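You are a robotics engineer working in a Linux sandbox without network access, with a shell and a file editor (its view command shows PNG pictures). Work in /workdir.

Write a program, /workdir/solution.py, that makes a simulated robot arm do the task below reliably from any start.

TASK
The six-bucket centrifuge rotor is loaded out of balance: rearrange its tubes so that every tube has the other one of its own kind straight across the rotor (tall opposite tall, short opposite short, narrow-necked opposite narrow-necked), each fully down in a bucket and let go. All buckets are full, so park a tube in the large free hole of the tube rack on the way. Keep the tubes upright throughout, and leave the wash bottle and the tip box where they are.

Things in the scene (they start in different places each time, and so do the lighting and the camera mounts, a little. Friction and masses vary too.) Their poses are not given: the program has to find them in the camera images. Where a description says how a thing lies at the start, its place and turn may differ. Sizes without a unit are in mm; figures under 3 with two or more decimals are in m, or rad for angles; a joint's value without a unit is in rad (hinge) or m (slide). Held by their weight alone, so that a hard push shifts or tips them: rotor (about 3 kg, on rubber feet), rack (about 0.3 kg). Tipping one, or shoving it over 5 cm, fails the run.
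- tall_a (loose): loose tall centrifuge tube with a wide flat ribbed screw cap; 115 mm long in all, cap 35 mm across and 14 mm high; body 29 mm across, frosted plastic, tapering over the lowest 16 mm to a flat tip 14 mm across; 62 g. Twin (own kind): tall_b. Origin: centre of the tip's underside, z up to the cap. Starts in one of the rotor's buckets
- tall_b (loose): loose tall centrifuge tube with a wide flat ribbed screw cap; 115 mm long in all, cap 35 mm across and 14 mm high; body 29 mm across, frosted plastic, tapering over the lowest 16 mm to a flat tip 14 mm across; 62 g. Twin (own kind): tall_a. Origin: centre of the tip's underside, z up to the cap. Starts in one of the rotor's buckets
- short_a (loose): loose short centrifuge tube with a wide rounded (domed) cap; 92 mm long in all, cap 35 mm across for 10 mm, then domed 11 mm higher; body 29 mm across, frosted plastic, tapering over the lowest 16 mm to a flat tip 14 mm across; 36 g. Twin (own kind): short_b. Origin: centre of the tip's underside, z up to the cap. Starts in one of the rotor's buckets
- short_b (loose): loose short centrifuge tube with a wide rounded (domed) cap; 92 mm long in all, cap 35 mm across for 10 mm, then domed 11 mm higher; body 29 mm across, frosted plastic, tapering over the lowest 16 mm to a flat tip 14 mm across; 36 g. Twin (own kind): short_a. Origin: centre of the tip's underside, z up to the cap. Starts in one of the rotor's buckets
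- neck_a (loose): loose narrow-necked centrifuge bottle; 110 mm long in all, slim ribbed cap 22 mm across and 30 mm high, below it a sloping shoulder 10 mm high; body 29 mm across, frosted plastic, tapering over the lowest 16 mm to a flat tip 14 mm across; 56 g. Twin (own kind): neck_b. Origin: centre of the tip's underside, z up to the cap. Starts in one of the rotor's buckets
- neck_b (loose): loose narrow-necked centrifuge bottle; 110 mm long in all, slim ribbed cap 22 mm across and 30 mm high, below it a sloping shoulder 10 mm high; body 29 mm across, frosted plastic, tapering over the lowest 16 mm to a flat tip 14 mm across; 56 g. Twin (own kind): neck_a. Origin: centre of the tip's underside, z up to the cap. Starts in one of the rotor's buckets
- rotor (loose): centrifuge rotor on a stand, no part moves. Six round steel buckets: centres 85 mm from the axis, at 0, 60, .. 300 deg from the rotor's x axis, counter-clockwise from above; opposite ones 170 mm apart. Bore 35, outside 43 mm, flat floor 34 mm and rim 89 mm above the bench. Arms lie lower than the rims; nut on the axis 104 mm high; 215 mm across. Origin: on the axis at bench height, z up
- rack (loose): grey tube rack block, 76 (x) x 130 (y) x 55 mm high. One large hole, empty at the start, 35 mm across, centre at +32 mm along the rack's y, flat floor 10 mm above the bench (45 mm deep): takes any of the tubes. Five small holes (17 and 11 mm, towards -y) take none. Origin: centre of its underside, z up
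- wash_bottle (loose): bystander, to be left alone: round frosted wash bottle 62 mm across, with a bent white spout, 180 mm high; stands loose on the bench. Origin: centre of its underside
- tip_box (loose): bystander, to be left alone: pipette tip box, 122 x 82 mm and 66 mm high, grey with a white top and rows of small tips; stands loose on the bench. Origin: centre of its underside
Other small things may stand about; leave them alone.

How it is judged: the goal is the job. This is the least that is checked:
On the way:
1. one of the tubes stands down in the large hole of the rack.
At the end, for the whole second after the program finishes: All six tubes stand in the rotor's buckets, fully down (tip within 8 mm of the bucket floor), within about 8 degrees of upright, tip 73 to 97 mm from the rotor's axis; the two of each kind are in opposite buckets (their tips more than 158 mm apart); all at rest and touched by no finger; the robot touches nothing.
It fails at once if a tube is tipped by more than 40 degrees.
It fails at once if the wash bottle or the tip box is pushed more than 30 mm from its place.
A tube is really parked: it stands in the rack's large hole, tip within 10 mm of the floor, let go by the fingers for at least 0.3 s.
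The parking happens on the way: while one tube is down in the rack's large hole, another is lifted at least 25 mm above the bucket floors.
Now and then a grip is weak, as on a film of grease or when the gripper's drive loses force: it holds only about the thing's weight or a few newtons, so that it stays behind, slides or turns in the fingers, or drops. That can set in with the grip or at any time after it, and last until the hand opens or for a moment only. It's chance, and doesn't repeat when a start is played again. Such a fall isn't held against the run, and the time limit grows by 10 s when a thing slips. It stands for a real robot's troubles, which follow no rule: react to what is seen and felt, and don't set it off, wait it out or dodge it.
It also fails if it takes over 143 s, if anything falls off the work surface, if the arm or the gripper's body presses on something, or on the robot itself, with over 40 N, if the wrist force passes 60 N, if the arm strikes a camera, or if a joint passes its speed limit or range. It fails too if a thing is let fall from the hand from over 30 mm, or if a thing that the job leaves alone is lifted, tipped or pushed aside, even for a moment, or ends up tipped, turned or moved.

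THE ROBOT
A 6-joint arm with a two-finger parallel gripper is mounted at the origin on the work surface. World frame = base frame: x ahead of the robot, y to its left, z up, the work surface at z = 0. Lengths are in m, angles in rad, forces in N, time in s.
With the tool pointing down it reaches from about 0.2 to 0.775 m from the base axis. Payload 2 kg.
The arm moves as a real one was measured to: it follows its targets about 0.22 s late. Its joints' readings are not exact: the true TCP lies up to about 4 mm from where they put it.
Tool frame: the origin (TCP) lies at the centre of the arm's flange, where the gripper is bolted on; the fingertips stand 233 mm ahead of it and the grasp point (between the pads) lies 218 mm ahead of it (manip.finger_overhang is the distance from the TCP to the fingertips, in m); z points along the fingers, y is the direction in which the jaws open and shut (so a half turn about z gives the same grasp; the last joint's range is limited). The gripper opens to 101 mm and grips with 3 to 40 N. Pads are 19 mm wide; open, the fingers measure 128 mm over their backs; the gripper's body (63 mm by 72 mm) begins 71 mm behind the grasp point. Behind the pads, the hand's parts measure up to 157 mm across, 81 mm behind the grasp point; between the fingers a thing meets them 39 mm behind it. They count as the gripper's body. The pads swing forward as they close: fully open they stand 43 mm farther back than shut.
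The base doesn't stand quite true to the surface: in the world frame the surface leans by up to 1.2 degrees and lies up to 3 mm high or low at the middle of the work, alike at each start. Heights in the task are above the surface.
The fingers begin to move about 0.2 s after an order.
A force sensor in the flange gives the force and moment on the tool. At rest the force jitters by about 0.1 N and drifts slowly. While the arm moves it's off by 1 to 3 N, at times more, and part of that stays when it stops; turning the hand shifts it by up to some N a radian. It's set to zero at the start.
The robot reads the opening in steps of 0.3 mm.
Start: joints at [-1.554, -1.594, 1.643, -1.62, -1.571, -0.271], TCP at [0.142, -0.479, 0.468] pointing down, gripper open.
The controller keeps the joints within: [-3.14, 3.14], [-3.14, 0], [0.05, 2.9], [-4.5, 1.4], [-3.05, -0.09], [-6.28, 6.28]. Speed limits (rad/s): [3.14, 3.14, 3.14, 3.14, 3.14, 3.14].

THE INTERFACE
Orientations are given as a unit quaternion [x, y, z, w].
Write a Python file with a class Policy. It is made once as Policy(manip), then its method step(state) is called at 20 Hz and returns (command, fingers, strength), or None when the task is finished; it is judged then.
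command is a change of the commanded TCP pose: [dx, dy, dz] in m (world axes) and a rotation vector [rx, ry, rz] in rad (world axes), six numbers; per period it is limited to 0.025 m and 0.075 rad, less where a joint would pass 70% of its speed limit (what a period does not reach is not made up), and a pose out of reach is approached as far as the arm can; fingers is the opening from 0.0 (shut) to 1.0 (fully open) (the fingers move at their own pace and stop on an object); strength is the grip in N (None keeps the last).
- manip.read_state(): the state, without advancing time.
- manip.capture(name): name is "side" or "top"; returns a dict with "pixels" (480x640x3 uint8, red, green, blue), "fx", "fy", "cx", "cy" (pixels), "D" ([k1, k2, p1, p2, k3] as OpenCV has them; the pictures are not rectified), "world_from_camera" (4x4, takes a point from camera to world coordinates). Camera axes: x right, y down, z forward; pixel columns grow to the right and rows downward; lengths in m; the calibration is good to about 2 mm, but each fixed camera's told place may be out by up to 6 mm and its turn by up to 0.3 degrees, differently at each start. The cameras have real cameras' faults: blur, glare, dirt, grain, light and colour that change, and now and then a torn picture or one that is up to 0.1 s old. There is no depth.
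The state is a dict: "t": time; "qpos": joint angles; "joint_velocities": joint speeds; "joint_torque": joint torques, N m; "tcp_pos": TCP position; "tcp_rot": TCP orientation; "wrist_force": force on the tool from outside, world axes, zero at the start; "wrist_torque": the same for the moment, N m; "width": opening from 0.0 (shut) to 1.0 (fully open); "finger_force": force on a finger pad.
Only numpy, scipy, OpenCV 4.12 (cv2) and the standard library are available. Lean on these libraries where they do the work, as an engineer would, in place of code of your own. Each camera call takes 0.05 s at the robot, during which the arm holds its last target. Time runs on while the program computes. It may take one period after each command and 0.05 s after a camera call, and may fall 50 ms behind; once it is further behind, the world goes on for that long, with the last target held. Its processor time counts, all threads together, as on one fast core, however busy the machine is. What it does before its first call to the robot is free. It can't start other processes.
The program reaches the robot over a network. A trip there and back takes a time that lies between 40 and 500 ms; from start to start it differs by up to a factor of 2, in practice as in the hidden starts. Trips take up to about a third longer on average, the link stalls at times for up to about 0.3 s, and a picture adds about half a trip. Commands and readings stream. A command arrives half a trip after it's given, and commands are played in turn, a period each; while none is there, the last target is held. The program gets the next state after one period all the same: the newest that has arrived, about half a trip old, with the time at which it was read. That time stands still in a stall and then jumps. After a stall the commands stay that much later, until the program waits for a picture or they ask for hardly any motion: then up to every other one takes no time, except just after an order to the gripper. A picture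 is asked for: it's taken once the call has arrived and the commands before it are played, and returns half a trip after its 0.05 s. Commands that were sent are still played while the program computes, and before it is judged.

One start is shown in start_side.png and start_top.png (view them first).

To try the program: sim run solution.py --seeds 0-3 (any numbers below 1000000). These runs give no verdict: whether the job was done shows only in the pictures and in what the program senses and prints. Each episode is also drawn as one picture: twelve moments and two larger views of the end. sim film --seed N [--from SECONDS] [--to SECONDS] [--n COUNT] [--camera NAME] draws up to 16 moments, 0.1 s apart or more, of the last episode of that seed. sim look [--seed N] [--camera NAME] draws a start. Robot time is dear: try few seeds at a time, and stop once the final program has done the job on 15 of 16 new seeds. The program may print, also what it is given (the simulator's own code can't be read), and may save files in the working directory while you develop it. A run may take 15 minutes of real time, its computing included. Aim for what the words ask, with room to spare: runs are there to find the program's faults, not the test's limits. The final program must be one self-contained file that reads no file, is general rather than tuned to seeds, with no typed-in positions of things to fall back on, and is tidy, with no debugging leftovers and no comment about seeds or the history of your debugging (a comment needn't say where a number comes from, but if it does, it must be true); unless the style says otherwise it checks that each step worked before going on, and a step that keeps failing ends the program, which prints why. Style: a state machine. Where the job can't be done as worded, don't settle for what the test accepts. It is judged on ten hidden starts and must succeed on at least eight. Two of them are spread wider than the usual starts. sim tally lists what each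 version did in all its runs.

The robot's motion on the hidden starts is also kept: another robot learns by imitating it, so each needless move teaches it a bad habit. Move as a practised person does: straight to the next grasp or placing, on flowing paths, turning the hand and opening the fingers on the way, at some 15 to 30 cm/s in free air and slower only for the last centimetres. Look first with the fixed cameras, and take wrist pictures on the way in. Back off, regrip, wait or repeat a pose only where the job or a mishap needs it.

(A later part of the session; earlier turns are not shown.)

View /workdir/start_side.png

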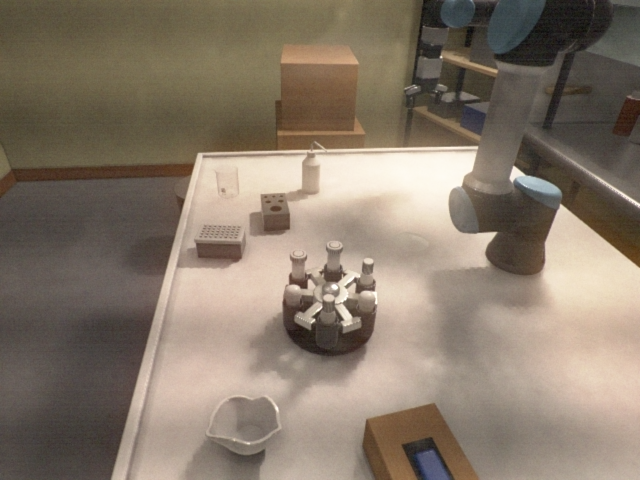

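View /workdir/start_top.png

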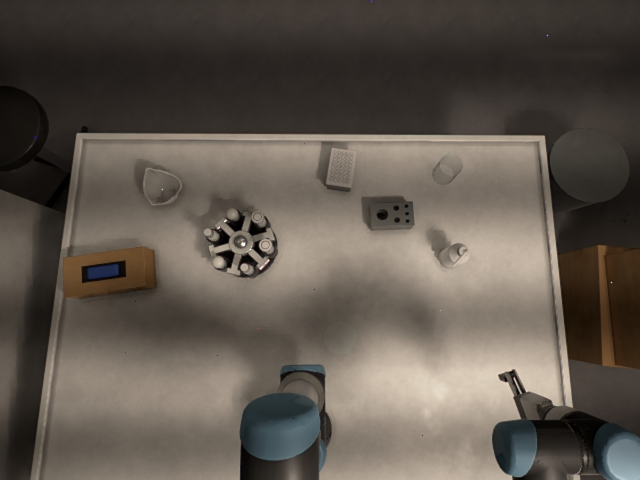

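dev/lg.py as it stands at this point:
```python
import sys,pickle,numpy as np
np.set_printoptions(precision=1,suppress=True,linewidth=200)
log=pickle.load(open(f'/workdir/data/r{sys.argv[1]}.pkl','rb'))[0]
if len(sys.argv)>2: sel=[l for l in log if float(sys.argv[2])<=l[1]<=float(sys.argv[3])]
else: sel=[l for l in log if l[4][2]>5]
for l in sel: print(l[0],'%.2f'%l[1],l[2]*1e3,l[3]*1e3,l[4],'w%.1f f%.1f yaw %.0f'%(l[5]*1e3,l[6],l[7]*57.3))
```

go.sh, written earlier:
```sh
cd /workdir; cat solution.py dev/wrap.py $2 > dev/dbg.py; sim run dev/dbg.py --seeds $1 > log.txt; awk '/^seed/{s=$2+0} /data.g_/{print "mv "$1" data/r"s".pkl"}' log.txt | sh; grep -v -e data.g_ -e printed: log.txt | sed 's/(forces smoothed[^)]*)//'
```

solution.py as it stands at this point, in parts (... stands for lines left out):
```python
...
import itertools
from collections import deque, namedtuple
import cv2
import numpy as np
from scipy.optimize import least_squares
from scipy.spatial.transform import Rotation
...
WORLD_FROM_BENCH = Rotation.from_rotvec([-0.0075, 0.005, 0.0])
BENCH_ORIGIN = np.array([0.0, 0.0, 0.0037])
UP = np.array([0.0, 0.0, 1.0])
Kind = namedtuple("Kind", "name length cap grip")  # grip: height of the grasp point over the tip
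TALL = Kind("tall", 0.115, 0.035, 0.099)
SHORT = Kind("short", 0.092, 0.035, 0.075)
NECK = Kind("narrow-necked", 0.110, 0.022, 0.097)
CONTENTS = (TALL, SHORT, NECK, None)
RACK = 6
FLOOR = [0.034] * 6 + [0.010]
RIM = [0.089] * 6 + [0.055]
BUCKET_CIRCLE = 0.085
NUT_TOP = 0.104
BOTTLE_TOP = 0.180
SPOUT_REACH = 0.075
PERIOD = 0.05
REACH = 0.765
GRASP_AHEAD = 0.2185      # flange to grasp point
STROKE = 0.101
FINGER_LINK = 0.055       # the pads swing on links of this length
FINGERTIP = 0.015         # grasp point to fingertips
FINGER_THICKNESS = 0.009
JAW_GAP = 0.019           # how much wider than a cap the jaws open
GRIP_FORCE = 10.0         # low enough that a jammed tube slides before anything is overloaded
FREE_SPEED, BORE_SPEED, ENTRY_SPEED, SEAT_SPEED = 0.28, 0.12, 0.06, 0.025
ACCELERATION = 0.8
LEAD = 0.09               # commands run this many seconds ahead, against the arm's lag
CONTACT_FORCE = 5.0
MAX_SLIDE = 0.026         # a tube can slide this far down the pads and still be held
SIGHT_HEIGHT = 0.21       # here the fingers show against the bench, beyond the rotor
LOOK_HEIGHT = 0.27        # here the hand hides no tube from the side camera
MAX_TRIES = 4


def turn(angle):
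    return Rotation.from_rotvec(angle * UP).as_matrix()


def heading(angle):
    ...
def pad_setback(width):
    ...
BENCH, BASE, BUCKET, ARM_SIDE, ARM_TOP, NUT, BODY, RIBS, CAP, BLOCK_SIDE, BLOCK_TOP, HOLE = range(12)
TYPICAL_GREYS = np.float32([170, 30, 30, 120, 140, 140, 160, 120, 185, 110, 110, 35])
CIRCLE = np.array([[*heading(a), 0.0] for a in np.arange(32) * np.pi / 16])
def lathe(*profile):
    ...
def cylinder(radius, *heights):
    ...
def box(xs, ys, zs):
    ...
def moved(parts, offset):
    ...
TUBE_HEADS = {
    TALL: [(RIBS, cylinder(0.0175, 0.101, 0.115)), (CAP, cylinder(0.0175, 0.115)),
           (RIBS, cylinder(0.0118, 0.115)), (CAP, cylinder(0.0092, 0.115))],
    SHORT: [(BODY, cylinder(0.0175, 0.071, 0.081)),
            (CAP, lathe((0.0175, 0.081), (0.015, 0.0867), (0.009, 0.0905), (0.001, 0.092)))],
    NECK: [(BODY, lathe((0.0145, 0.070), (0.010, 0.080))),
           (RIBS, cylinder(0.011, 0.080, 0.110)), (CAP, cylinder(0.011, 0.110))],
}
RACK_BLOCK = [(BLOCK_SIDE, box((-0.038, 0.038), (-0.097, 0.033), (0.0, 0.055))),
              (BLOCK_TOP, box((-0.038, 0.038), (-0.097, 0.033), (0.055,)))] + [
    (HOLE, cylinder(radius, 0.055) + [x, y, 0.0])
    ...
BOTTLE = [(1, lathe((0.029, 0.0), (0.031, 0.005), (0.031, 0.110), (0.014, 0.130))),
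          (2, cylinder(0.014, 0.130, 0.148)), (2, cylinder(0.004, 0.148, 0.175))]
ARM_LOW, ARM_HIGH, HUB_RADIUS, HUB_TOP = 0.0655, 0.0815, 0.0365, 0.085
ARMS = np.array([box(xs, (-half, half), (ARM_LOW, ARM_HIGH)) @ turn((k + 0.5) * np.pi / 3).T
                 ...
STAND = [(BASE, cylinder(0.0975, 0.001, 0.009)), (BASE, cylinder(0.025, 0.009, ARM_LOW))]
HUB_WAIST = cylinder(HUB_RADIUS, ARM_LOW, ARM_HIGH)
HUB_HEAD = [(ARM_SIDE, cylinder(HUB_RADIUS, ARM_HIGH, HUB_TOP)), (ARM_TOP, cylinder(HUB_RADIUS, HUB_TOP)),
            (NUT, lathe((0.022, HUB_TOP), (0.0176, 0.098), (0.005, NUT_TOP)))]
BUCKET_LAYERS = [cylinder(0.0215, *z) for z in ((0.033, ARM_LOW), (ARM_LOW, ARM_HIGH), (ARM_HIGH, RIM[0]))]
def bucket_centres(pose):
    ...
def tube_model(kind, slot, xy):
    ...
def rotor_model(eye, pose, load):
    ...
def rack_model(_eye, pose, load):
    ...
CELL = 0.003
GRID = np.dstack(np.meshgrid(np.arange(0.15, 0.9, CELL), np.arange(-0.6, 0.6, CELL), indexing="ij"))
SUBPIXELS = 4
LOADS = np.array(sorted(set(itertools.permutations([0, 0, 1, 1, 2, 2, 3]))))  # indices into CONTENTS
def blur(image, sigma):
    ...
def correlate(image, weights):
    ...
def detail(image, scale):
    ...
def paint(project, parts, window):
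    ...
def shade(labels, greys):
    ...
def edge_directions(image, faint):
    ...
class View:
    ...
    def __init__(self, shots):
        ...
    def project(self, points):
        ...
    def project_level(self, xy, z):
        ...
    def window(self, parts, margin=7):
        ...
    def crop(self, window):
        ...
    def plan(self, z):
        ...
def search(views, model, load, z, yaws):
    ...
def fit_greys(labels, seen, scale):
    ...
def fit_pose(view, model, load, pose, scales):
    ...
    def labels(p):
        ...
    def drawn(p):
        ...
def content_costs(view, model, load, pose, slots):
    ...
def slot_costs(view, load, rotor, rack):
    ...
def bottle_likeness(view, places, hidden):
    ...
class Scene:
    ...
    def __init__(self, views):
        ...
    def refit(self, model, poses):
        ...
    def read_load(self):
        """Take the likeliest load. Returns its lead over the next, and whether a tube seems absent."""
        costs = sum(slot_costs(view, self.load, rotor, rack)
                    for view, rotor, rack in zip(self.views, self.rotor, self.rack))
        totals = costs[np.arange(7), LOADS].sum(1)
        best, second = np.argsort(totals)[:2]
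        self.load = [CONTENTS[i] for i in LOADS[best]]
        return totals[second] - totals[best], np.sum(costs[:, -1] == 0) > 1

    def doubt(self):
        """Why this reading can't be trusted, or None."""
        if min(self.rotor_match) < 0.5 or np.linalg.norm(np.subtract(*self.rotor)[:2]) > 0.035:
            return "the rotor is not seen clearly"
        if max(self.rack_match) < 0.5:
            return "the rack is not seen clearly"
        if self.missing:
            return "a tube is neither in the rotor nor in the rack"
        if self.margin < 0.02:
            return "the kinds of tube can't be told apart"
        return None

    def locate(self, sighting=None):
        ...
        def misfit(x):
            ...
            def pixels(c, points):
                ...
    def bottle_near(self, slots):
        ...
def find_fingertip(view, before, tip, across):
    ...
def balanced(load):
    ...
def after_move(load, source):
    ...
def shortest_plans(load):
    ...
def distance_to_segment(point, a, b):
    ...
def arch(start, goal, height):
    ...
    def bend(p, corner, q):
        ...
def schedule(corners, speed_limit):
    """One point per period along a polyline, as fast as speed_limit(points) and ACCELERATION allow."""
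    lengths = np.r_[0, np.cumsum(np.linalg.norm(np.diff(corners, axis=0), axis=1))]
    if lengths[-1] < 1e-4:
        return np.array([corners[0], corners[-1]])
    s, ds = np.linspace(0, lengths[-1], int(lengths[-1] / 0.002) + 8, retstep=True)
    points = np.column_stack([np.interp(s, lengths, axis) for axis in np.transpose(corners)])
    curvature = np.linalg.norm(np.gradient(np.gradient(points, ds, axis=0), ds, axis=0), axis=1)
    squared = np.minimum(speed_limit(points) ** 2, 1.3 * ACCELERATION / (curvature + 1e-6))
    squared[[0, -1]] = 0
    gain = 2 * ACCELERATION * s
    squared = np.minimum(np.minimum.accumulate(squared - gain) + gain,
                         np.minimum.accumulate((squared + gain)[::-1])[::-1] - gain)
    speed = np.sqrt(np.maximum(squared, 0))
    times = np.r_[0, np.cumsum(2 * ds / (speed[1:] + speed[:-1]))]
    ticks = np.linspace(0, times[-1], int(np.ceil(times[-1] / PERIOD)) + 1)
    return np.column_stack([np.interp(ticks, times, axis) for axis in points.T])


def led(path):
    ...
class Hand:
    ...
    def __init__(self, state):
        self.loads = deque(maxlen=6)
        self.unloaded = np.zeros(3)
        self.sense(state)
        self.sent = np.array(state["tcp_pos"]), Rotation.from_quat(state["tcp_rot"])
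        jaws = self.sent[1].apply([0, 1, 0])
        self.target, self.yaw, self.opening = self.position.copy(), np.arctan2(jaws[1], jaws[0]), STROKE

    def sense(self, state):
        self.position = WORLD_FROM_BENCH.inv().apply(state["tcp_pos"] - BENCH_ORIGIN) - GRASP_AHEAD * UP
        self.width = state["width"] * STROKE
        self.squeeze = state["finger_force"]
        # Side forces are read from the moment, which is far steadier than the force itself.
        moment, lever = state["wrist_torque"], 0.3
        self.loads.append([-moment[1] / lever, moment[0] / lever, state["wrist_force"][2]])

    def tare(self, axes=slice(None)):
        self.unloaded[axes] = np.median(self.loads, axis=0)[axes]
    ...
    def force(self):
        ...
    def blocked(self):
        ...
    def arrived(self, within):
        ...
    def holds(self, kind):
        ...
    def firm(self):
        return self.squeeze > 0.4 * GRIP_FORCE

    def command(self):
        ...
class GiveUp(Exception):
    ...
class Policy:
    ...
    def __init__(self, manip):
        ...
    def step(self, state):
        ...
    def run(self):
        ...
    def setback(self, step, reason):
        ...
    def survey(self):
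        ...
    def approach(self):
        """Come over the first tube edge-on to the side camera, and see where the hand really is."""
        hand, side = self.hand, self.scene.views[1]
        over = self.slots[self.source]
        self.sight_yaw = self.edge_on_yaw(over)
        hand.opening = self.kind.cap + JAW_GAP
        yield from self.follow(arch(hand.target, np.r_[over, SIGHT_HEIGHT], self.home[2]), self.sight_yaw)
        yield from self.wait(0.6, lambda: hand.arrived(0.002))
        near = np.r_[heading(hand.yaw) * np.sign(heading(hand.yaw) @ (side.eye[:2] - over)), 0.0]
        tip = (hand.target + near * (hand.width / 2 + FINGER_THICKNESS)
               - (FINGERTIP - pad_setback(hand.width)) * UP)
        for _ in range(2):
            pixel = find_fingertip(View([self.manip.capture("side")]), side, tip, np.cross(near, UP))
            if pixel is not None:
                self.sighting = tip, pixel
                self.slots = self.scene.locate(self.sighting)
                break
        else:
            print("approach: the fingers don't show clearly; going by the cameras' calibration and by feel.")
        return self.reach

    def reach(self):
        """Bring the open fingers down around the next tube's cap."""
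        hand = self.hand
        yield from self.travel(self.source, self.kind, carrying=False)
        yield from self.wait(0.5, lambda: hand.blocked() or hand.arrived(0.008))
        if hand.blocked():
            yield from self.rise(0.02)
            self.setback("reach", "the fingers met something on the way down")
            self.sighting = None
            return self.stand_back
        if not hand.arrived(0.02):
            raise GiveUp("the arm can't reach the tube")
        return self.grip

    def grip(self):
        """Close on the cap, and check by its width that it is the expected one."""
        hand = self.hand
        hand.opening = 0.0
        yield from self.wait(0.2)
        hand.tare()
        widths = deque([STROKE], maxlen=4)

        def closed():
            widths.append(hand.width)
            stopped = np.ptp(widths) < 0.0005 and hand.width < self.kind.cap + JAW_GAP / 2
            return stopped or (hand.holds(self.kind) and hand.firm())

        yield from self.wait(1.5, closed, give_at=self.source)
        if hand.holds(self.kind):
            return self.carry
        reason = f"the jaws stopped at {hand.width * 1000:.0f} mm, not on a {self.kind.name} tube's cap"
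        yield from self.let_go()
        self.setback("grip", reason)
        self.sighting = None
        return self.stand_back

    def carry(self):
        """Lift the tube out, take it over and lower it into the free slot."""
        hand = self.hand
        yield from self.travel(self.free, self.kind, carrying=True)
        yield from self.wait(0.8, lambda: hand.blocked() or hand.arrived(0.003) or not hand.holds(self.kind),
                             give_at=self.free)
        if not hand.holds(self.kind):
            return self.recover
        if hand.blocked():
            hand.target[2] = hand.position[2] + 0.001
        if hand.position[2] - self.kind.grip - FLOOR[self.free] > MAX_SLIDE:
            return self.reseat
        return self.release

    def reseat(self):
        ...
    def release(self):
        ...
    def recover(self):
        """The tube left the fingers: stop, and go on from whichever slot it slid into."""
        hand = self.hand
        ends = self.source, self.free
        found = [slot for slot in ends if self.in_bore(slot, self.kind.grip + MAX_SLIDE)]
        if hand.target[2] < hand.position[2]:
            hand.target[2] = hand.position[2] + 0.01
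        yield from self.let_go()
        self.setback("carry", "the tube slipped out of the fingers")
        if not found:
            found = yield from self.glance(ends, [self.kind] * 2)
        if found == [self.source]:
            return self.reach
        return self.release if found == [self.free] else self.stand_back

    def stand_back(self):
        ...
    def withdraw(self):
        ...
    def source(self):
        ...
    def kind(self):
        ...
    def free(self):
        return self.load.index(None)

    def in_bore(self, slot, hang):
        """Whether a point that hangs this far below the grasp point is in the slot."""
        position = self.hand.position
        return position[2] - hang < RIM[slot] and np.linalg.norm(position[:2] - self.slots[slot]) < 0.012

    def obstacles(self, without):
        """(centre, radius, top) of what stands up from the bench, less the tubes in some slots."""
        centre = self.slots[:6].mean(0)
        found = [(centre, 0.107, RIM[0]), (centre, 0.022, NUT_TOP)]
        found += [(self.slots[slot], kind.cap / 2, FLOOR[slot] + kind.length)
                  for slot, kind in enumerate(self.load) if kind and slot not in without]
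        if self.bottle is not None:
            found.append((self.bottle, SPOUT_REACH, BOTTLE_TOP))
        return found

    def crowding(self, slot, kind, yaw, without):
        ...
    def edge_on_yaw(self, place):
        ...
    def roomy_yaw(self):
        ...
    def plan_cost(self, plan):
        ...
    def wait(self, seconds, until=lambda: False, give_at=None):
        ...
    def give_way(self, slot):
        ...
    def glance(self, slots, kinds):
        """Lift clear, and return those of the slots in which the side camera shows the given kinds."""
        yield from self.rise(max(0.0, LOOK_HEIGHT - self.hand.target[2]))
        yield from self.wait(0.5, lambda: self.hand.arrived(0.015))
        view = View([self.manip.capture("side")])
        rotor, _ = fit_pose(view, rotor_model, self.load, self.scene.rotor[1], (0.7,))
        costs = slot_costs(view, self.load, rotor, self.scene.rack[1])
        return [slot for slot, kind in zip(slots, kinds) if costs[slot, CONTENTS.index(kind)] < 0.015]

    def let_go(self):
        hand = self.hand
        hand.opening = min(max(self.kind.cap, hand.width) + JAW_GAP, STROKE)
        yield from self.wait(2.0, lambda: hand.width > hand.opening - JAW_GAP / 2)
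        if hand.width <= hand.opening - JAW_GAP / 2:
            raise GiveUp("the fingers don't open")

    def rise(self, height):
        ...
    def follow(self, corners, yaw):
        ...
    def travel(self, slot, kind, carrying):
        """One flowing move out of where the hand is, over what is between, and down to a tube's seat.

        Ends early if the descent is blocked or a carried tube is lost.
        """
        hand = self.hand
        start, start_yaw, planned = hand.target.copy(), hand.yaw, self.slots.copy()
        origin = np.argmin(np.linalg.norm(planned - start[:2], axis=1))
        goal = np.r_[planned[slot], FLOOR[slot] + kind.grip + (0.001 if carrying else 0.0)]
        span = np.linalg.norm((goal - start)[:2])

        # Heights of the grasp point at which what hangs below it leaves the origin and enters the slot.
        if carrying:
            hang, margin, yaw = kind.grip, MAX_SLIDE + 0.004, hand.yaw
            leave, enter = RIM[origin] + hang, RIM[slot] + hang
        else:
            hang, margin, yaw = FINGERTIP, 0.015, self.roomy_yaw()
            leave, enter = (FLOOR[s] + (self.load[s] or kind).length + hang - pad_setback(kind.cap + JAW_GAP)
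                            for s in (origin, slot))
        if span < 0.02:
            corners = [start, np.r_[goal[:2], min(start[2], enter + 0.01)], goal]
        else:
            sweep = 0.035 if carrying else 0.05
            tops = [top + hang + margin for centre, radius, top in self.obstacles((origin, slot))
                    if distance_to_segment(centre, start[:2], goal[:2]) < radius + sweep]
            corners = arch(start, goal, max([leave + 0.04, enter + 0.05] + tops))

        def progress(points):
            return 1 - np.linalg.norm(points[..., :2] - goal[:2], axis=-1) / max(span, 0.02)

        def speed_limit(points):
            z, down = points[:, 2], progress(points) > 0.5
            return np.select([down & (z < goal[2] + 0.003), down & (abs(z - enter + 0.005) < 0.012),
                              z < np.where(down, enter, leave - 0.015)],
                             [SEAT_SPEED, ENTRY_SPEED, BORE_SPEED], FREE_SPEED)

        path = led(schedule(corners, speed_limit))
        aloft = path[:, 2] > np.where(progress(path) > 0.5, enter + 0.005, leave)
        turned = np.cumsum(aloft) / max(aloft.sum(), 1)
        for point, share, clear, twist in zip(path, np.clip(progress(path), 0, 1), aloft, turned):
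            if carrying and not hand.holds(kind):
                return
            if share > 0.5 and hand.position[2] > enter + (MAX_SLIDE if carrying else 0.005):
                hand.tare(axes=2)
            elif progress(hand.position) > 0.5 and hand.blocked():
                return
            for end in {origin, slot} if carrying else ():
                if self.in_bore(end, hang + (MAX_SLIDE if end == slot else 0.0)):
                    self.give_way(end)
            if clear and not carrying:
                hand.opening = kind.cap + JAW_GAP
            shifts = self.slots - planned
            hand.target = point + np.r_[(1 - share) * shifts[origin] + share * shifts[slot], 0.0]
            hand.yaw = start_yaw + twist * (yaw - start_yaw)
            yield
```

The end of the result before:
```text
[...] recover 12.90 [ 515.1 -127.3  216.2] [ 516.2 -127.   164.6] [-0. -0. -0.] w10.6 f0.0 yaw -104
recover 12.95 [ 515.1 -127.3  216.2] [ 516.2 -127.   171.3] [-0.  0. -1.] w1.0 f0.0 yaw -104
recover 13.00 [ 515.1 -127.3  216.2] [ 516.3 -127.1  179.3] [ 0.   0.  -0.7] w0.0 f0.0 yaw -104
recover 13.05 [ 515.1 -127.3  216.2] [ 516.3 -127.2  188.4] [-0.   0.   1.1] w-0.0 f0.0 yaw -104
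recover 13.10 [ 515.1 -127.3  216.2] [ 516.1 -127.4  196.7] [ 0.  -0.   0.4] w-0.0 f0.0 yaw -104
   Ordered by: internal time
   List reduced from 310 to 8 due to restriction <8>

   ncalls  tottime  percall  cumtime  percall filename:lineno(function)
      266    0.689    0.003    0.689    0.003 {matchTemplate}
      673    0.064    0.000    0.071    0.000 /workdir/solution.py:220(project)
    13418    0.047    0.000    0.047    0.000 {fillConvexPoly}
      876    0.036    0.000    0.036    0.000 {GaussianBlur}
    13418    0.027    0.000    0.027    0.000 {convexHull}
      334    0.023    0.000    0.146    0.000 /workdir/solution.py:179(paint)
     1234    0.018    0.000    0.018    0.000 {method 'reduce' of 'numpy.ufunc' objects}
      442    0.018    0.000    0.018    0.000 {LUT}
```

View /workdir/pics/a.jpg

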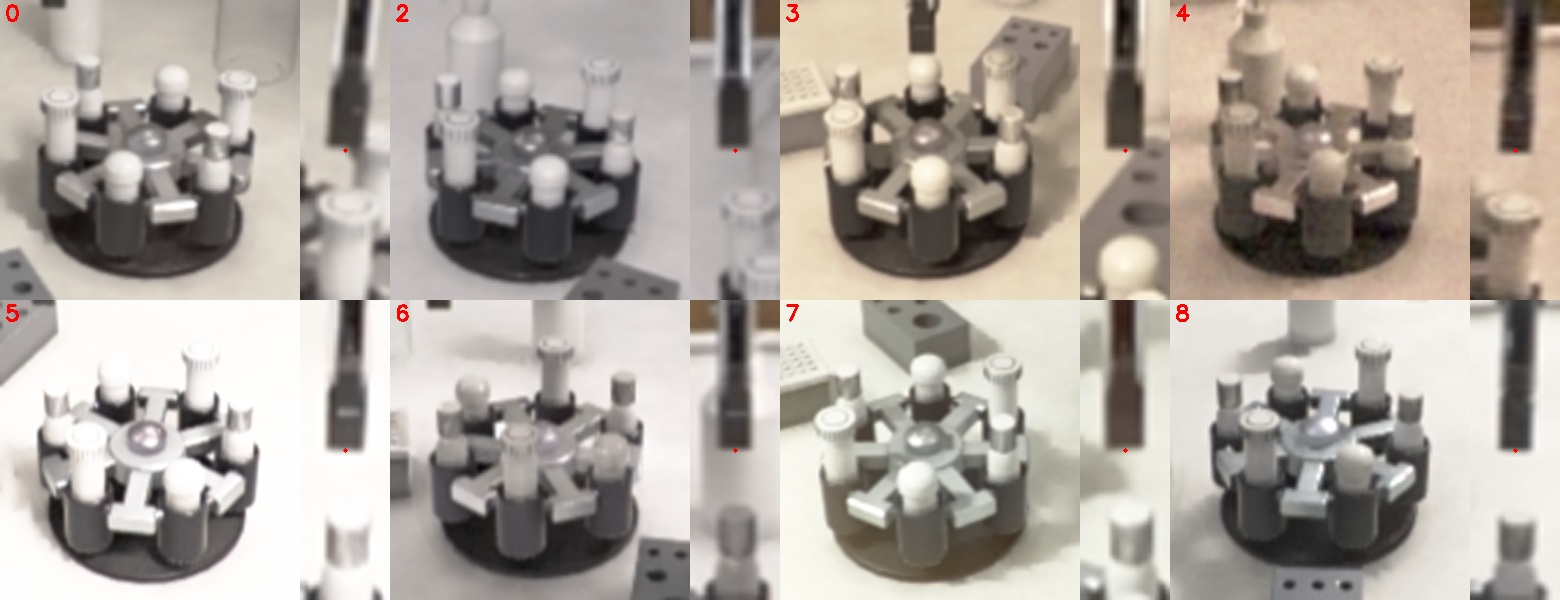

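```bash
cd /workdir; python3 - <<'E'
s=open('solution.py').read()
def rep(a,b):
    global s
    assert s.count(a)==1,a
    s=s.replace(a,b)
def between(a,b,new):
    global s
    i=s.index(a); j=s.index(b,i); s=s[:i]+new+s[j:]
rep('''        self.loads = deque(maxlen=6)
''','''        self.time = None
        self.widths = deque(maxlen=4)
        self.loads = deque(maxlen=6)
''')
rep('''    def sense(self, state):
''','''    def sense(self, state):
        if state["t"] == self.time:  # the link has stalled
            return
        self.time = state["t"]
''')
rep('''        self.squeeze = state''','''        self.widths.append(self.width)
        self.squeeze = state''')
rep("0.4 * GRIP_FORCE","0.3 * GRIP_FORCE")
rep("        widths = deque([STROKE], maxlen=4)\n","")
rep("            widths.append(hand.width)\n","")
rep("np.ptp(widths)","np.ptp(hand.widths)")
between("        yield from self.travel(self.free, self.kind, carrying=True)","        if hand.blocked():\n            hand.target[2]",'''        yield from self.travel(self.free, self.kind, carrying=True)
        yield from self.wait(PATIENCE, lambda: hand.blocked() or hand.arrived(0.003) or self.slipped(),
                             give_at=self.free)
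        if self.slipped():
            return self.recover
''')
rep("if carrying and not hand.holds(kind):","if carrying and self.slipped():")
rep('''        if hand.target[2] < hand.position[2]:
            hand.target[2] = hand.position[2] + 0.01
''','''        hand.target[2] = hand.position[2] + 0.01
''')
rep('''    def obstacles(self''','''    def slipped(self):
        """Whether the tube has left the fingers, or they go slack on it just as the lift begins."""
        lift = self.hand.position[2] - self.kind.grip - FLOOR[self.source]
        lifting_off = lift < 0.01 and self.in_bore(self.source, self.kind.grip)
        return not self.hand.holds(self.kind) or (lifting_off and not self.hand.firm())

    def obstacles(self''')
rep('"the tube slipped out of the fingers"','"the tube slipped in the fingers"')
rep('"""The tube left the fingers: stop,','"""The tube slipped: stop,')
rep("self.wait(0.6, lambda","self.wait(PATIENCE, lambda")
s=s.replace("self.wait(0.5, lambda","self.wait(PATIENCE, lambda")
rep("self.wait(1.5, closed","self.wait(PATIENCE, closed")
rep("self.wait(2.0, lambda","self.wait(PATIENCE, lambda")
rep("MAX_TRIES = 4","PATIENCE = 2.0            # seconds allowed for the arm or the fingers to catch up\nMAX_TRIES = 4")
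rep('''    squared = np.minimum(speed_limit(points) ** 2, 1.3''','''    # A nearly stretched arm needs fast joints for a slow hand.
    stretched = np.interp(np.linalg.norm(points[:, :2], axis=1), [REACH - 0.04, REACH], [FREE_SPEED, BORE_SPEED])
    squared = np.minimum(np.minimum(speed_limit(points), stretched) ** 2, 1.3''')
rep("np.sum(costs[:, -1] == 0) > 1","np.sum(costs.argmin(1) == CONTENTS.index(None)) > 1")
rep("min(self.rotor_match) < 0.5","min(self.rotor_match) < 0.4")
open('solution.py','w').write(s)
E
cat > dev/f1.py <<'E'

# faults: 6 mm error along the jaws; 13 mm aim error on move 2; forced resurvey before move 3
_Q=Policy
class Policy(_Q):
    done=set()
    def once(s,k):
        if k in s.done: return False
        s.done.add(k); return True
    def reach(s):
        if s.once('off'): s.slots+=0.006*heading(s.hand.yaw)
        if len(s.plan)==2 and s.once('back'): return s.stand_back
        return (yield from super().reach())
    def carry(s):
        if len(s.plan)==3 and s.once('aim'): s.slots[s.free]+=0.013*heading(s.hand.yaw+np.pi/2)
        return (yield from super().carry())
E
cat > dev/f2.py <<'E'

# faults: fingers open just above the bucket on move 2, just out of the source on move 3; fake bottle by the rack
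_Q=Policy
class Policy(_Q):
    done=set(); hold=0
    def reach(s):
        if 'b' not in s.done:
            s.done.add('b'); d=heading(s.hand.yaw); d*=np.sign(d@(s.slots[6]-s.slots[0])); s.bottle=s.slots[6]+0.115*d
        return (yield from super().reach())
    def step(s,st):
        r=super().step(st)
        if r and s.tag=='carry':
            n=len(s.plan)
            if n not in s.done and ((n==3 and s.in_bore(s.free,s.kind.grip+.008)) or (n==2 and s.hand.position[2]-s.kind.grip>FLOOR[0]+.016)):
                s.done.add(n); s.hold=8
        if s.hold: s.hold-=1; r=(r[0],.5,r[2])
        return r
    def in_bore(s,slot,hang):
        return False if s.tag=='recover' and len(s.plan)==2 else super().in_bore(slot,hang)
E
sh dev/go.sh 15; sh dev/go.sh 17; sh dev/go.sh 9 dev/f1.py; sh dev/go.sh 10 dev/f2.py
```

```text
seed 15: ran (30.27 s, 1.02 s of it while the program computed)
  peaks : {'wrist_N': 2.0, 'joint_speed': 0.25}
    tsnsnt- [2, 0, 1, 6] margin 0.20 [ 0.552 -0.396]
    px [ 0.5 -0.5]
    Done: the rotor is balanced.
    survey 0.0 | approach 0.0 d[[-0.5, 1.7], [-0.5, 1.5]] | carry 5.4 d[[-0.0, -0.2], [-0.2, -1.0]] | withdraw 28.0
    weak [] yaw range 0.0
seed 15 drawn, picture: /workdir/pics/film_35_15.png
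1 run
seed 17: ran (31.46 s, 0.97 s of it while the program computed)
  peaks : {'wrist_N': 2.1, 'joint_speed': 0.26}
    nnsstt- [3, 1, 5, 6] margin 0.29 [ 0.528 -0.462]
    px [-1.  -2.2]
    Done: the rotor is balanced.
    survey 0.0 | approach 0.0 d[[0.7, 0.9], [0.6, 0.8]] | withdraw 29.0
    weak [] yaw range 0.0
seed 17 drawn, picture: /workdir/pics/film_36_17.png
1 run
seed 9: ran (36.45 s, 1.82 s of it while the program computed)
  peaks : {'wrist_N': 23.66, 'joint_speed': 0.24}
    tsnnts- [3, 4, 5, 6] margin 0.22 None
    px [-3.3  2.5]
    insertion: the tube stopped at the mouth of the hole; trying again.
    tsnt-sn [5, 6] margin 0.18 None
    Done: the rotor is balanced.
    survey 0.0 | approach 0.0 d[[-7.5, 0.3], [-7.7, 0.5]] | reach 4.9 d[[-1.2, -5.9], [-1.2, -5.9]] | carry 12.3 d[[0.0, 0.0], [0.0, 0.0]] | reseat 13.9 d[[0.0, 0.0], [0.0, 0.0]] | carry 14.2 d[[-0.8, 1.1], [0.0, 0.0]] | stand_back 15.7 | survey 19.2 d[[1.7, 4.5], [1.4, 4.8]] | carry 30.5 d[[-0.0, -0.8], [-0.0, -0.2]] | withdraw 34.1
    weak [] yaw range 0.0
seed 9 drawn, picture: /workdir/pics/film_37_9.png
1 run
seed 10: ran (37.27 s, 1.07 s of it while the program computed)
  peaks : {'wrist_N': 21.35, 'joint_speed': 0.44}
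    tnnsst- [2, 0, 4, 6] margin 0.31 None
    px [-1.  1.]
    carry: the tube slipped in the fingers; trying again.
    carry: the tube slipped in the fingers; trying again.
    carry: the tube slipped in the fingers; trying again.
    Done: the rotor is balanced.
    survey 0.0 | approach 0.0 d[[-2.8, 0.7], [-2.6, 0.6]] | recover 6.2 | carry 7.5 d[[-0.1, 0.1], [-0.1, -0.4]] | recover 17.1 | recover 20.7 | withdraw 34.9
    weak [(6.1, 3.3), (7.8, 5.2), (17.1, 0.0), (20.65, 0.0)] yaw range 0.0
seed 10 drawn, picture: /workdir/pics/film_38_10.png
1 run
```

```bash
cd /workdir; python3 dev/lg.py 10 5.8 8.0 | cut -c1-110; python3 dev/lg.py 10;  python3 dev/lg.py 10 16.9 17.6; python3 dev/lg.py 9 6.3 7.3 | awk 'NR%3==0'; python3 dev/lg.py 9 13.7 15.7 | awk 'NR%2==0'
```

View /workdir/pics/film_35_15.png

View /workdir/pics/film_38_10.png

```text
grip 5.80 [ 494.9 -137.4  131. ] [ 494.9 -137.4  131.2] [0.  0.  0.6] w26.5 f0.0 yaw -41
carry 5.85 [ 494.9 -137.4  135.9] [ 494.9 -137.4  131.1] [ 0.4 -0.2  3.4] w21.6 f11.6 yaw -41
carry 5.90 [ 494.9 -137.4  141.7] [ 494.9 -137.4  131.2] [ 0.1 -0.1  1.9] w21.6 f11.5 yaw -41
carry 5.95 [ 494.9 -137.4  149.6] [ 494.9 -137.4  131.2] [ 0.  -0.   2.1] w21.6 f11.6 yaw -41
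carry 6.00 [ 494.9 -137.4  156.5] [ 494.9 -137.4  131.2] [ 0.3 -0.2  0.9] w21.6 f11.5 yaw -41
carry 6.05 [ 494.9 -137.4  162.5] [ 494.9 -137.4  131.8] [-0.1  0.1 -0.8] w21.6 f8.9 yaw -41
carry 6.10 [ 494.9 -137.4  168.4] [ 494.9 -137.4  133.6] [-0.   0.  -0.5] w21.9 f3.3 yaw -41
recover 6.15 [ 494.9 -137.4  146.9] [ 494.9 -137.4  136.9] [-0.1  0.1 -1. ] w21.9 f2.7 yaw -41
recover 6.20 [ 494.9 -137.4  146.9] [ 495.  -137.4  141.4] [-0.   0.1 -1. ] w21.9 f2.3 yaw -41
recover 6.25 [ 494.9 -137.4  146.9] [ 495.  -137.5  146.6] [-0.   0.1 -0.5] w21.9 f2.4 yaw -41
recover 6.30 [ 494.9 -137.4  146.9] [ 495.1 -137.5  151.8] [-0.1  0.1  0.6] w21.6 f2.5 yaw -41
recover 6.35 [ 494.9 -137.4  146.9] [ 495.1 -137.5  154. ] [0.1 0.  1.4] w21.6 f2.5 yaw -41
recover 6.40 [ 494.9 -137.4  146.9] [ 495.1 -137.5  153.1] [-0.   0.   0.8] w21.6 f2.9 yaw -41
recover 6.45 [ 494.9 -137.4  146.9] [ 495.  -137.5  151.5] [-0.1  0.   0.9] w23.5 f0.0 yaw -41
recover 6.50 [ 494.9 -137.4  146.9] [ 495.  -137.5  150.1] [-0.   0.   0.8] w29.8 f0.0 yaw -41
reach 6.55 [ 494.9 -137.4  143. ] [ 494.9 -137.4  149.1] [-0.   0.   0.5] w36.2 f0.0 yaw -41
reach 6.60 [ 494.9 -137.4  139.2] [ 494.9 -137.4  148.4] [-0.1 -0.   1. ] w40.8 f0.0 yaw -41
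reach 6.65 [ 494.9 -137.4  136.1] [ 494.9 -137.4  147.9] [-0.   0.   0.2] w41.1 f0.0 yaw -41
reach 6.70 [ 494.9 -137.4  133.1] [ 494.9 -137.4  147.5] [-0.   0.1  1. ] w41.1 f0.0 yaw -41
reach 6.75 [ 494.9 -137.4  130.8] [ 494.9 -137.4  146.8] [0.  0.  0.9] w41.1 f0.0 yaw -41
reach 6.80 [ 494.9 -137.4  130.5] [ 494.9 -137.4  145.3] [-0.   0.   0.8] w41.1 f0.0 yaw -41
reach 6.85 [ 494.9 -137.4  130.6] [ 494.9 -137.4  143.1] [-0.   0.   1.2] w41.1 f0.0 yaw -41
reach 6.90 [ 494.9 -137.4  130.5] [ 494.9 -137.4  140.7] [-0.   0.   0.8] w41.1 f0.0 yaw -41
reach 6.95 [ 494.9 -137.4  131. ] [ 494.9 -137.4  138.2] [-0.   0.   0.7] w41.1 f0.0 yaw -41
grip 7.00 [ 494.9 -137.4  131. ] [ 494.9 -137.5  135.9] [-0.  0.  0.] w41.1 f0.0 yaw -41
grip 7.05 [ 494.9 -137.4  131. ] [ 494.9 -137.4  134.2] [-0.   0.   0.5] w41.1 f0.0 yaw -41
grip 7.10 [ 494.9 -137.4  131. ] [ 494.9 -137.4  133. ] [-0.   0.  -0.1] w41.1 f0.0 yaw -41
grip 7.15 [ 494.9 -137.4  131. ] [ 494.9 -137.4  132.2] [-0.   0.  -0.1] w41.1 f0.0 yaw -41
grip 7.20 [ 494.9 -137.4  131. ] [ 494.9 -137.4  131.7] [-0.  0.  0.] w41.1 f0.0 yaw -41
grip 7.25 [ 494.9 -137.4  131. ] [ 494.9 -137.4  131.5] [-0.  -0.   0.4] w41.1 f0.0 yaw -41
grip 7.30 [ 494.9 -137.4  131. ] [ 494.9 -137.4  131.3] [ 0.  -0.   0.4] w38.8 f0.0 yaw -41
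grip 7.35 [ 494.9 -137.4  131. ] [ 494.9 -137.4  131.2] [ 0.  -0.1  0.8] w32.8 f0.0 yaw -41
grip 7.40 [ 494.9 -137.4  131. ] [ 494.9 -137.4  131.2] [ 0.  -0.1  0.8] w26.5 f0.0 yaw -41
carry 7.45 [ 494.9 -137.4  135.9] [ 494.9 -137.4  131.1] [-0.5  0.4  4.5] w21.6 f11.3 yaw -41
carry 7.50 [ 494.8 -137.4  141.7] [ 494.9 -137.4  131.2] [-0.5  0.3  3.1] w21.6 f11.3 yaw -41
carry 7.55 [ 494.8 -137.4  149.6] [ 494.9 -137.4  131.2] [-0.6  0.4  3.2] w21.6 f11.3 yaw -41
carry 7.60 [ 494.8 -137.4  156.5] [ 494.9 -137.4  131.2] [-0.4  0.2  1.7] w21.6 f11.1 yaw -41
carry 7.65 [ 494.8 -137.4  162.5] [ 494.9 -137.4  131.8] [ 0.  -0.  -0.5] w21.6 f11.0 yaw -41
carry 7.70 [ 494.8 -137.4  168.4] [ 494.9 -137.4  133.6] [-0.   0.  -0.6] w21.6 f11.0 yaw -41
carry 7.75 [ 494.8 -137.4  174.4] [ 494.9 -137.4  136.9] [-0.   0.  -0.3] w21.6 f9.6 yaw -41
carry 7.80 [ 494.8 -137.4  181.1] [ 494.9 -137.4  141.3] [-0.   0.1 -0.5] w21.9 f5.2 yaw -41
carry 7.85 [ 494.8 -137.4  190.3] [ 495.  -137.4  146.6] [-0.   0.1 -0.9] w21.2 f11.5 yaw -41
carry 7.90 [ 494.8 -137.4  202.6] [ 495.  -137.5  152.1] [-0.   0.  -1.2] w21.2 f11.8 yaw -41
carry 7.95 [ 494.8 -137.4  216.8] [ 495.  -137.5  157.8] [-0.   0.  -0.1] w21.2 f11.8 yaw -41
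carry 8.00 [ 494.8 -137.4  232.3] [ 495.  -137.5  163.8] [ 0.   0.1 -1. ] w21.2 f11.8 yaw -41
release 11.25 [617.4 276.6 112.6] [617.6 276.9 111.6] [-0.3 -0.4 15.5] w21.2 f13.5 yaw -41
release 11.30 [617.4 276.6 112.6] [617.6 276.9 111.5] [-2.2 -1.  19.1] w21.2 f13.8 yaw -41
release 11.35 [617.4 276.6 112.6] [617.6 276.8 111.3] [-2.2 -1.1 22.2] w21.2 f13.3 yaw -41
release 11.40 [617.4 276.6 112.6] [617.6 276.8 111.2] [-1.9 -0.9 21.7] w21.2 f13.2 yaw -41
release 11.45 [617.4 276.6 112.6] [617.5 276.7 111.4] [-1.  -0.8 13.5] w21.2 f12.4 yaw -41
release 11.50 [617.4 276.6 112.6] [617.5 276.6 111.6] [-0.3 -0.7  7.6] w21.2 f11.7 yaw -41
carry 16.90 [ 494.8 -137.4  162.9] [ 495.  -137.4  186.4] [-0.   0.  -0.8] w34.5 f11.5 yaw -41
carry 16.95 [ 494.8 -137.4  155.4] [ 495.  -137.4  183.2] [-0.   0.  -1.4] w34.5 f11.5 yaw -41
carry 17.00 [ 494.8 -137.4  148.7] [ 495.  -137.4  180.1] [ 0.   0.  -1.6] w34.5 f11.5 yaw -41
carry 17.05 [ 494.8 -137.4  142.7] [ 494.9 -137.4  177. ] [-0.   0.  -1.2] w34.5 f11.5 yaw -41
carry 17.10 [ 494.8 -137.4  137. ] [ 494.9 -137.4  173.5] [-0.   0.   0.6] w36.5 f0.0 yaw -41
recover 17.15 [ 494.8 -137.4  179.4] [ 495.  -137.4  169.4] [-0.  0.  1.] w42.8 f0.0 yaw -41
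recover 17.20 [ 494.8 -137.4  179.4] [ 495.  -137.4  164.4] [-0.   0.   0.8] w49.1 f0.0 yaw -41
recover 17.25 [ 494.8 -137.4  179.4] [ 495.  -137.5  159. ] [-0.   0.  -0.2] w50.4 f0.0 yaw -41
recover 17.30 [ 494.8 -137.4  179.4] [ 495.  -137.4  153.6] [ 0.1  0.  -2. ] w50.4 f0.0 yaw -41
recover 17.35 [ 494.8 -137.4  179.4] [ 494.9 -137.4  151.9] [-0.1  0.1 -2.7] w50.4 f0.0 yaw -41
recover 17.40 [ 494.8 -137.4  179.4] [ 495.  -137.4  155.6] [-0.1  0.1 -0.1] w50.4 f0.0 yaw -41
recover 17.45 [ 494.8 -137.4  179.4] [ 495.1 -137.5  161.7] [0.  0.1 0.1] w50.4 f0.0 yaw -41
release 17.50 [ 494.8 -137.4  179.4] [ 495.1 -137.5  167.1] [-0.   0.1  0.3] w52.4 f0.0 yaw -41
release 17.55 [ 494.8 -137.4  179.4] [ 495.1 -137.5  171.1] [-0.   0.1 -0.4] w58.7 f0.0 yaw -41
release 17.60 [ 494.8 -137.4  179.4] [ 495.  -137.5  173.9] [-0.   0.  -1.1] w61.7 f0.0 yaw -41
grip 6.43 [536.5 140.9 131. ] [536.5 140.9 131.3] [ 0.   0.  -0.1] w37.1 f0.0 yaw -102
carry 6.58 [536.5 140.9 135.8] [536.6 140.9 131.2] [0.2 0.6 1.4] w21.6 f10.6 yaw -102
carry 6.73 [536.6 141.  156.1] [536.5 140.9 131.3] [ 0.   0.  -0.7] w21.6 f10.2 yaw -102
carry 6.88 [536.6 141.  173.9] [536.6 140.9 138.1] [ 0.  -0.  -1.3] w21.6 f10.2 yaw -102
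carry 7.03 [536.4 140.3 201.5] [536.8 141.  153.6] [ 0.  -0.  -1.1] w21.6 f10.2 yaw -102
carry 7.18 [532.5 122.2 223.3] [536.8 140.9 172.1] [-0.  0. -1.] w21.6 f10.2 yaw -102
carry 13.78 [549.3 138.4 176.7] [550.4 138.1 197.6] [-0.1  0.1 -0.3] w34.5 f11.3 yaw -102
carry 13.88 [549.3 138.4 170.8] [549.8 138.3 190.5] [-0.  -0.   0.1] w34.5 f11.3 yaw -102
reseat 13.98 [549.3 138.4 197.6] [549.6 138.4 185.8] [-0.4  0.3 25.6] w34.5 f11.6 yaw -102
reseat 14.08 [549.3 138.4 205.9] [549.4 138.4 181.4] [-0.5  0.3 20.3] w34.5 f10.3 yaw -102
reseat 14.18 [549.3 138.4 203.4] [549.4 138.4 185. ] [-0.2 -0.  -1.6] w34.5 f9.5 yaw -102
carry 14.28 [545.3 137.8 194.2] [549.5 138.4 194.2] [ 0.  -0.  -0.6] w34.5 f9.5 yaw -102
carry 14.38 [546.3 138.  187.1] [549.3 138.4 199.8] [ 0.1 -0.  -0.3] w34.5 f9.5 yaw -102
carry 14.48 [546.3 138.  181.4] [548.  138.2 198.9] [-0.1  0.   0.1] w34.5 f9.5 yaw -102
carry 14.58 [546.3 138.  175.4] [546.9 138.  194.1] [-0.1 -0.   0.1] w34.5 f9.5 yaw -102
carry 14.68 [546.3 138.  169.4] [546.5 138.  188.5] [-0.   0.  -0.1] w34.5 f9.5 yaw -102
carry 14.78 [546.3 138.  158.3] [546.4 138.  182.7] [-0.  -0.  -0.3] w34.5 f9.5 yaw -102
carry 14.88 [546.3 138.  144.9] [546.4 137.9 176.7] [-0.2  0.1  0.6] w34.5 f9.5 yaw -102
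carry 14.98 [546.2 138.  134.1] [546.4 138.  169.4] [-0.8  0.6  0.9] w34.5 f9.5 yaw -102
carry 15.08 [546.1 138.2 132.9] [546.5 138.  159. ] [-0.8  1.  -1.1] w34.5 f9.6 yaw -102
carry 15.18 [545.9 138.5 133.5] [546.5 138.1 147.9] [-0.8  1.4  0.5] w34.5 f9.6 yaw -102
carry 15.28 [545.7 138.9 134. ] [546.3 138.2 139.8] [-0.9  1.7 -1. ] w34.5 f9.6 yaw -102
release 15.38 [545.6 139.1 134. ] [546.1 138.3 136.2] [-1.   1.6 -0.5] w34.5 f9.6 yaw -102
release 15.48 [545.6 139.1 134. ] [545.9 138.6 134.8] [-1.1  1.2  0.3] w34.5 f9.6 yaw -102
release 15.58 [545.6 139.1 134. ] [545.7 138.8 134.3] [-1.1  0.7  0.3] w34.5 f9.6 yaw -102
release 15.68 [545.6 139.1 134. ] [545.6 139.  134.1] [-0.  -0.   0.5] w38.5 f0.0 yaw -102
```

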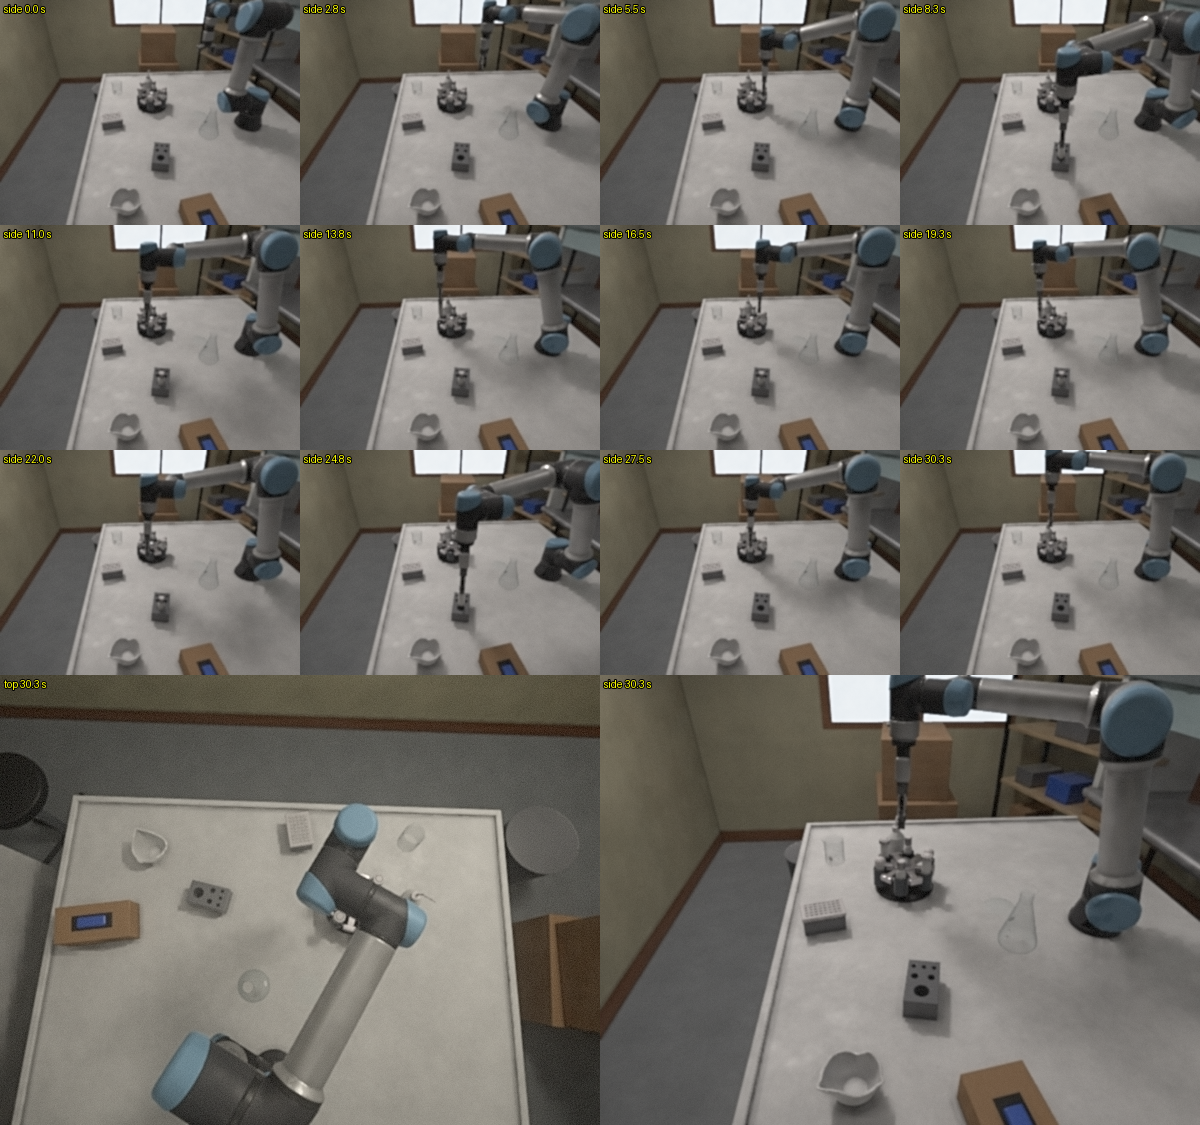

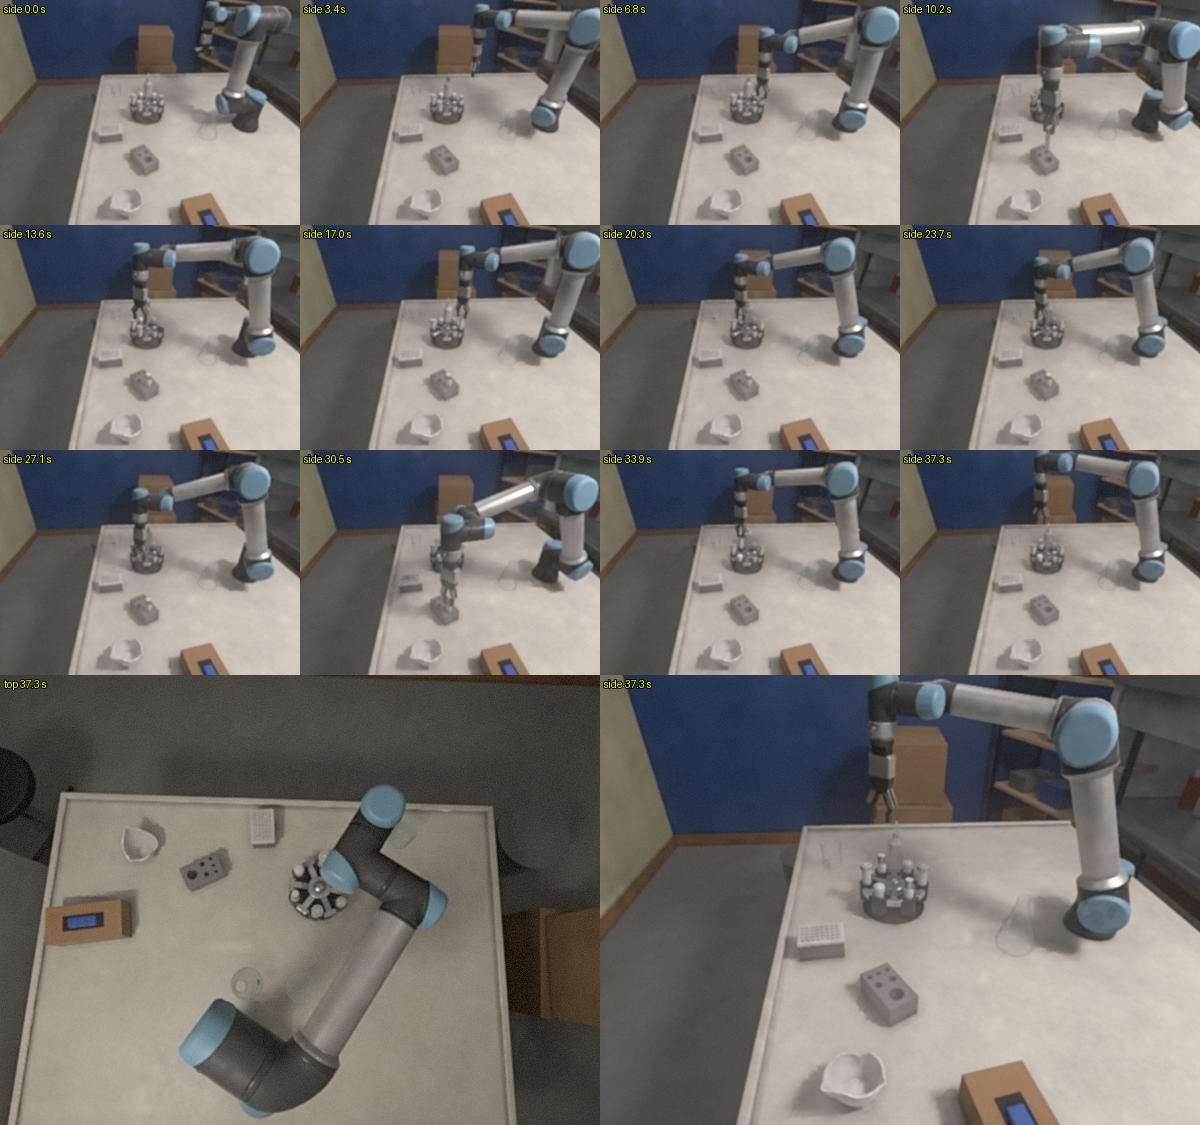

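```bash
cd /workdir; cat > dev/bias.py <<'E'
import sys,pickle; sys.path.insert(0,'/workdir')
from solution import *
np.set_printoptions(precision=1,suppress=True,linewidth=200)
M=[];U=[]
for s in map(int,sys.argv[1:]):
    log,pics,sg,slots=pickle.load(open(f'/workdir/data/r{s}.pkl','rb'))
    S=Scene([View([p[2] for p in pics[:2]]),View([p[2] for p in pics[2:4]])])
    v=View([pics[-1][2]]); load=[CONTENTS[i] for i in slot_costs(v,S.load,S.rotor[1],S.rack[1]).argmin(1)]
    pose,_=fit_pose(v,rotor_model,load,S.rotor[1],(.7,)); rk,_=fit_pose(v,rack_model,S.load,S.rack[1],(.7,)); row=[]
    for i in range(6):
        b=bucket_centres(S.rotor[1])[i]; l2=list(load); l2[i]=None
        base=rotor_model(v.eye,S.rotor[1],[None]*7); B=bucket_centres(S.rotor[1]); order=np.argsort(-np.linalg.norm(B-v.eye[:2],axis=1))
        mod=lambda e,p,l:base+[q for j in order for q in tube_model(load[j],j,p if j==i else B[j])]
        d=(fit_pose(v,mod,load,np.r_[b,0],(1,.7))[0][:2]-b)*1e3
        (M if load[i]!=S.load[i] else U).append(d)
        if load[i]!=S.load[i]: row.append(d)
    print(s,''.join(k.name[0] if k else '-' for k in load),*row,'rotor moved',(pose-S.rotor[1])[:2]*1e3,'rack',(rk-S.rack[1])[:2]*1e3)
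print('moved',np.mean(M,0),np.std(M,0),'unmoved',np.mean(U,0),np.std(U,0))
E
OMP_NUM_THREADS=1 python3 dev/bias.py 0 1 2 3 4 5 6 7 8 15 17
```

```text
0 tsntsn- [-0.2  2.5] [0.8 2.2] [1.5 2.7] rotor moved [0.2 0.1] rack [-0.2  0. ]
1 ntsnts- [0.4 1.8] [0.4 3.4] [-0.2  1.9] rotor moved [ 0.  -0.1] rack [-0.  -0.3]
2 tsntsn- [0.5 1.6] [0.6 4.5] [-1.2  1.5] rotor moved [-0.   0.3] rack [-0.1 -0. ]
3 tsntsn- [0.6 1.4] [1.4 1.1] [ 0.6 -1.1] rotor moved [0.1 0.1] rack [-0.  -0.5]
4 tsntsn- [ 1.  -0.7] [1.3 1.3] [1.7 2.7] rotor moved [0.2 0.3] rack [-0.1 -0.2]
5 tsntsn- [0.1 2.8] [-1.3  3.3] [-1.   3.7] rotor moved [ 0.  -0.1] rack [-0.2 -0.6]
6 ntsnts- [ 0.3 -0.1] [ 0.2 -2.9] [-0.4 -0.3] rotor moved [ 0.2 -0.1] rack [0.1 0.1]
7 tsntsn- [-0.3 -0.7] [ 0.7 -1.7] [0.5 0.9] rotor moved [ 0.  -0.1] rack [-0.1 -0.1]
8 tsntsn- [ 0.1 -2.4] [-0.4 -0.8] [-1.  -3.3] rotor moved [-0.1 -0.3] rack [ 0. -0.]
15 sntsnt- [-0.2 -5.4] [ 0.3 -0.7] [0.8 1. ] rotor moved [0.  0.1] rack [0.2 1.1]
17 ntsnts- [-0. -0.] [-1.6 -1. ] [-1.3 -1.5] rotor moved [-0.1 -0. ] rack [-0.1  0. ]
moved [0.1 0.5] [0.8 2.2] unmoved [-0.1 -0. ] [0.9 4.2]
```

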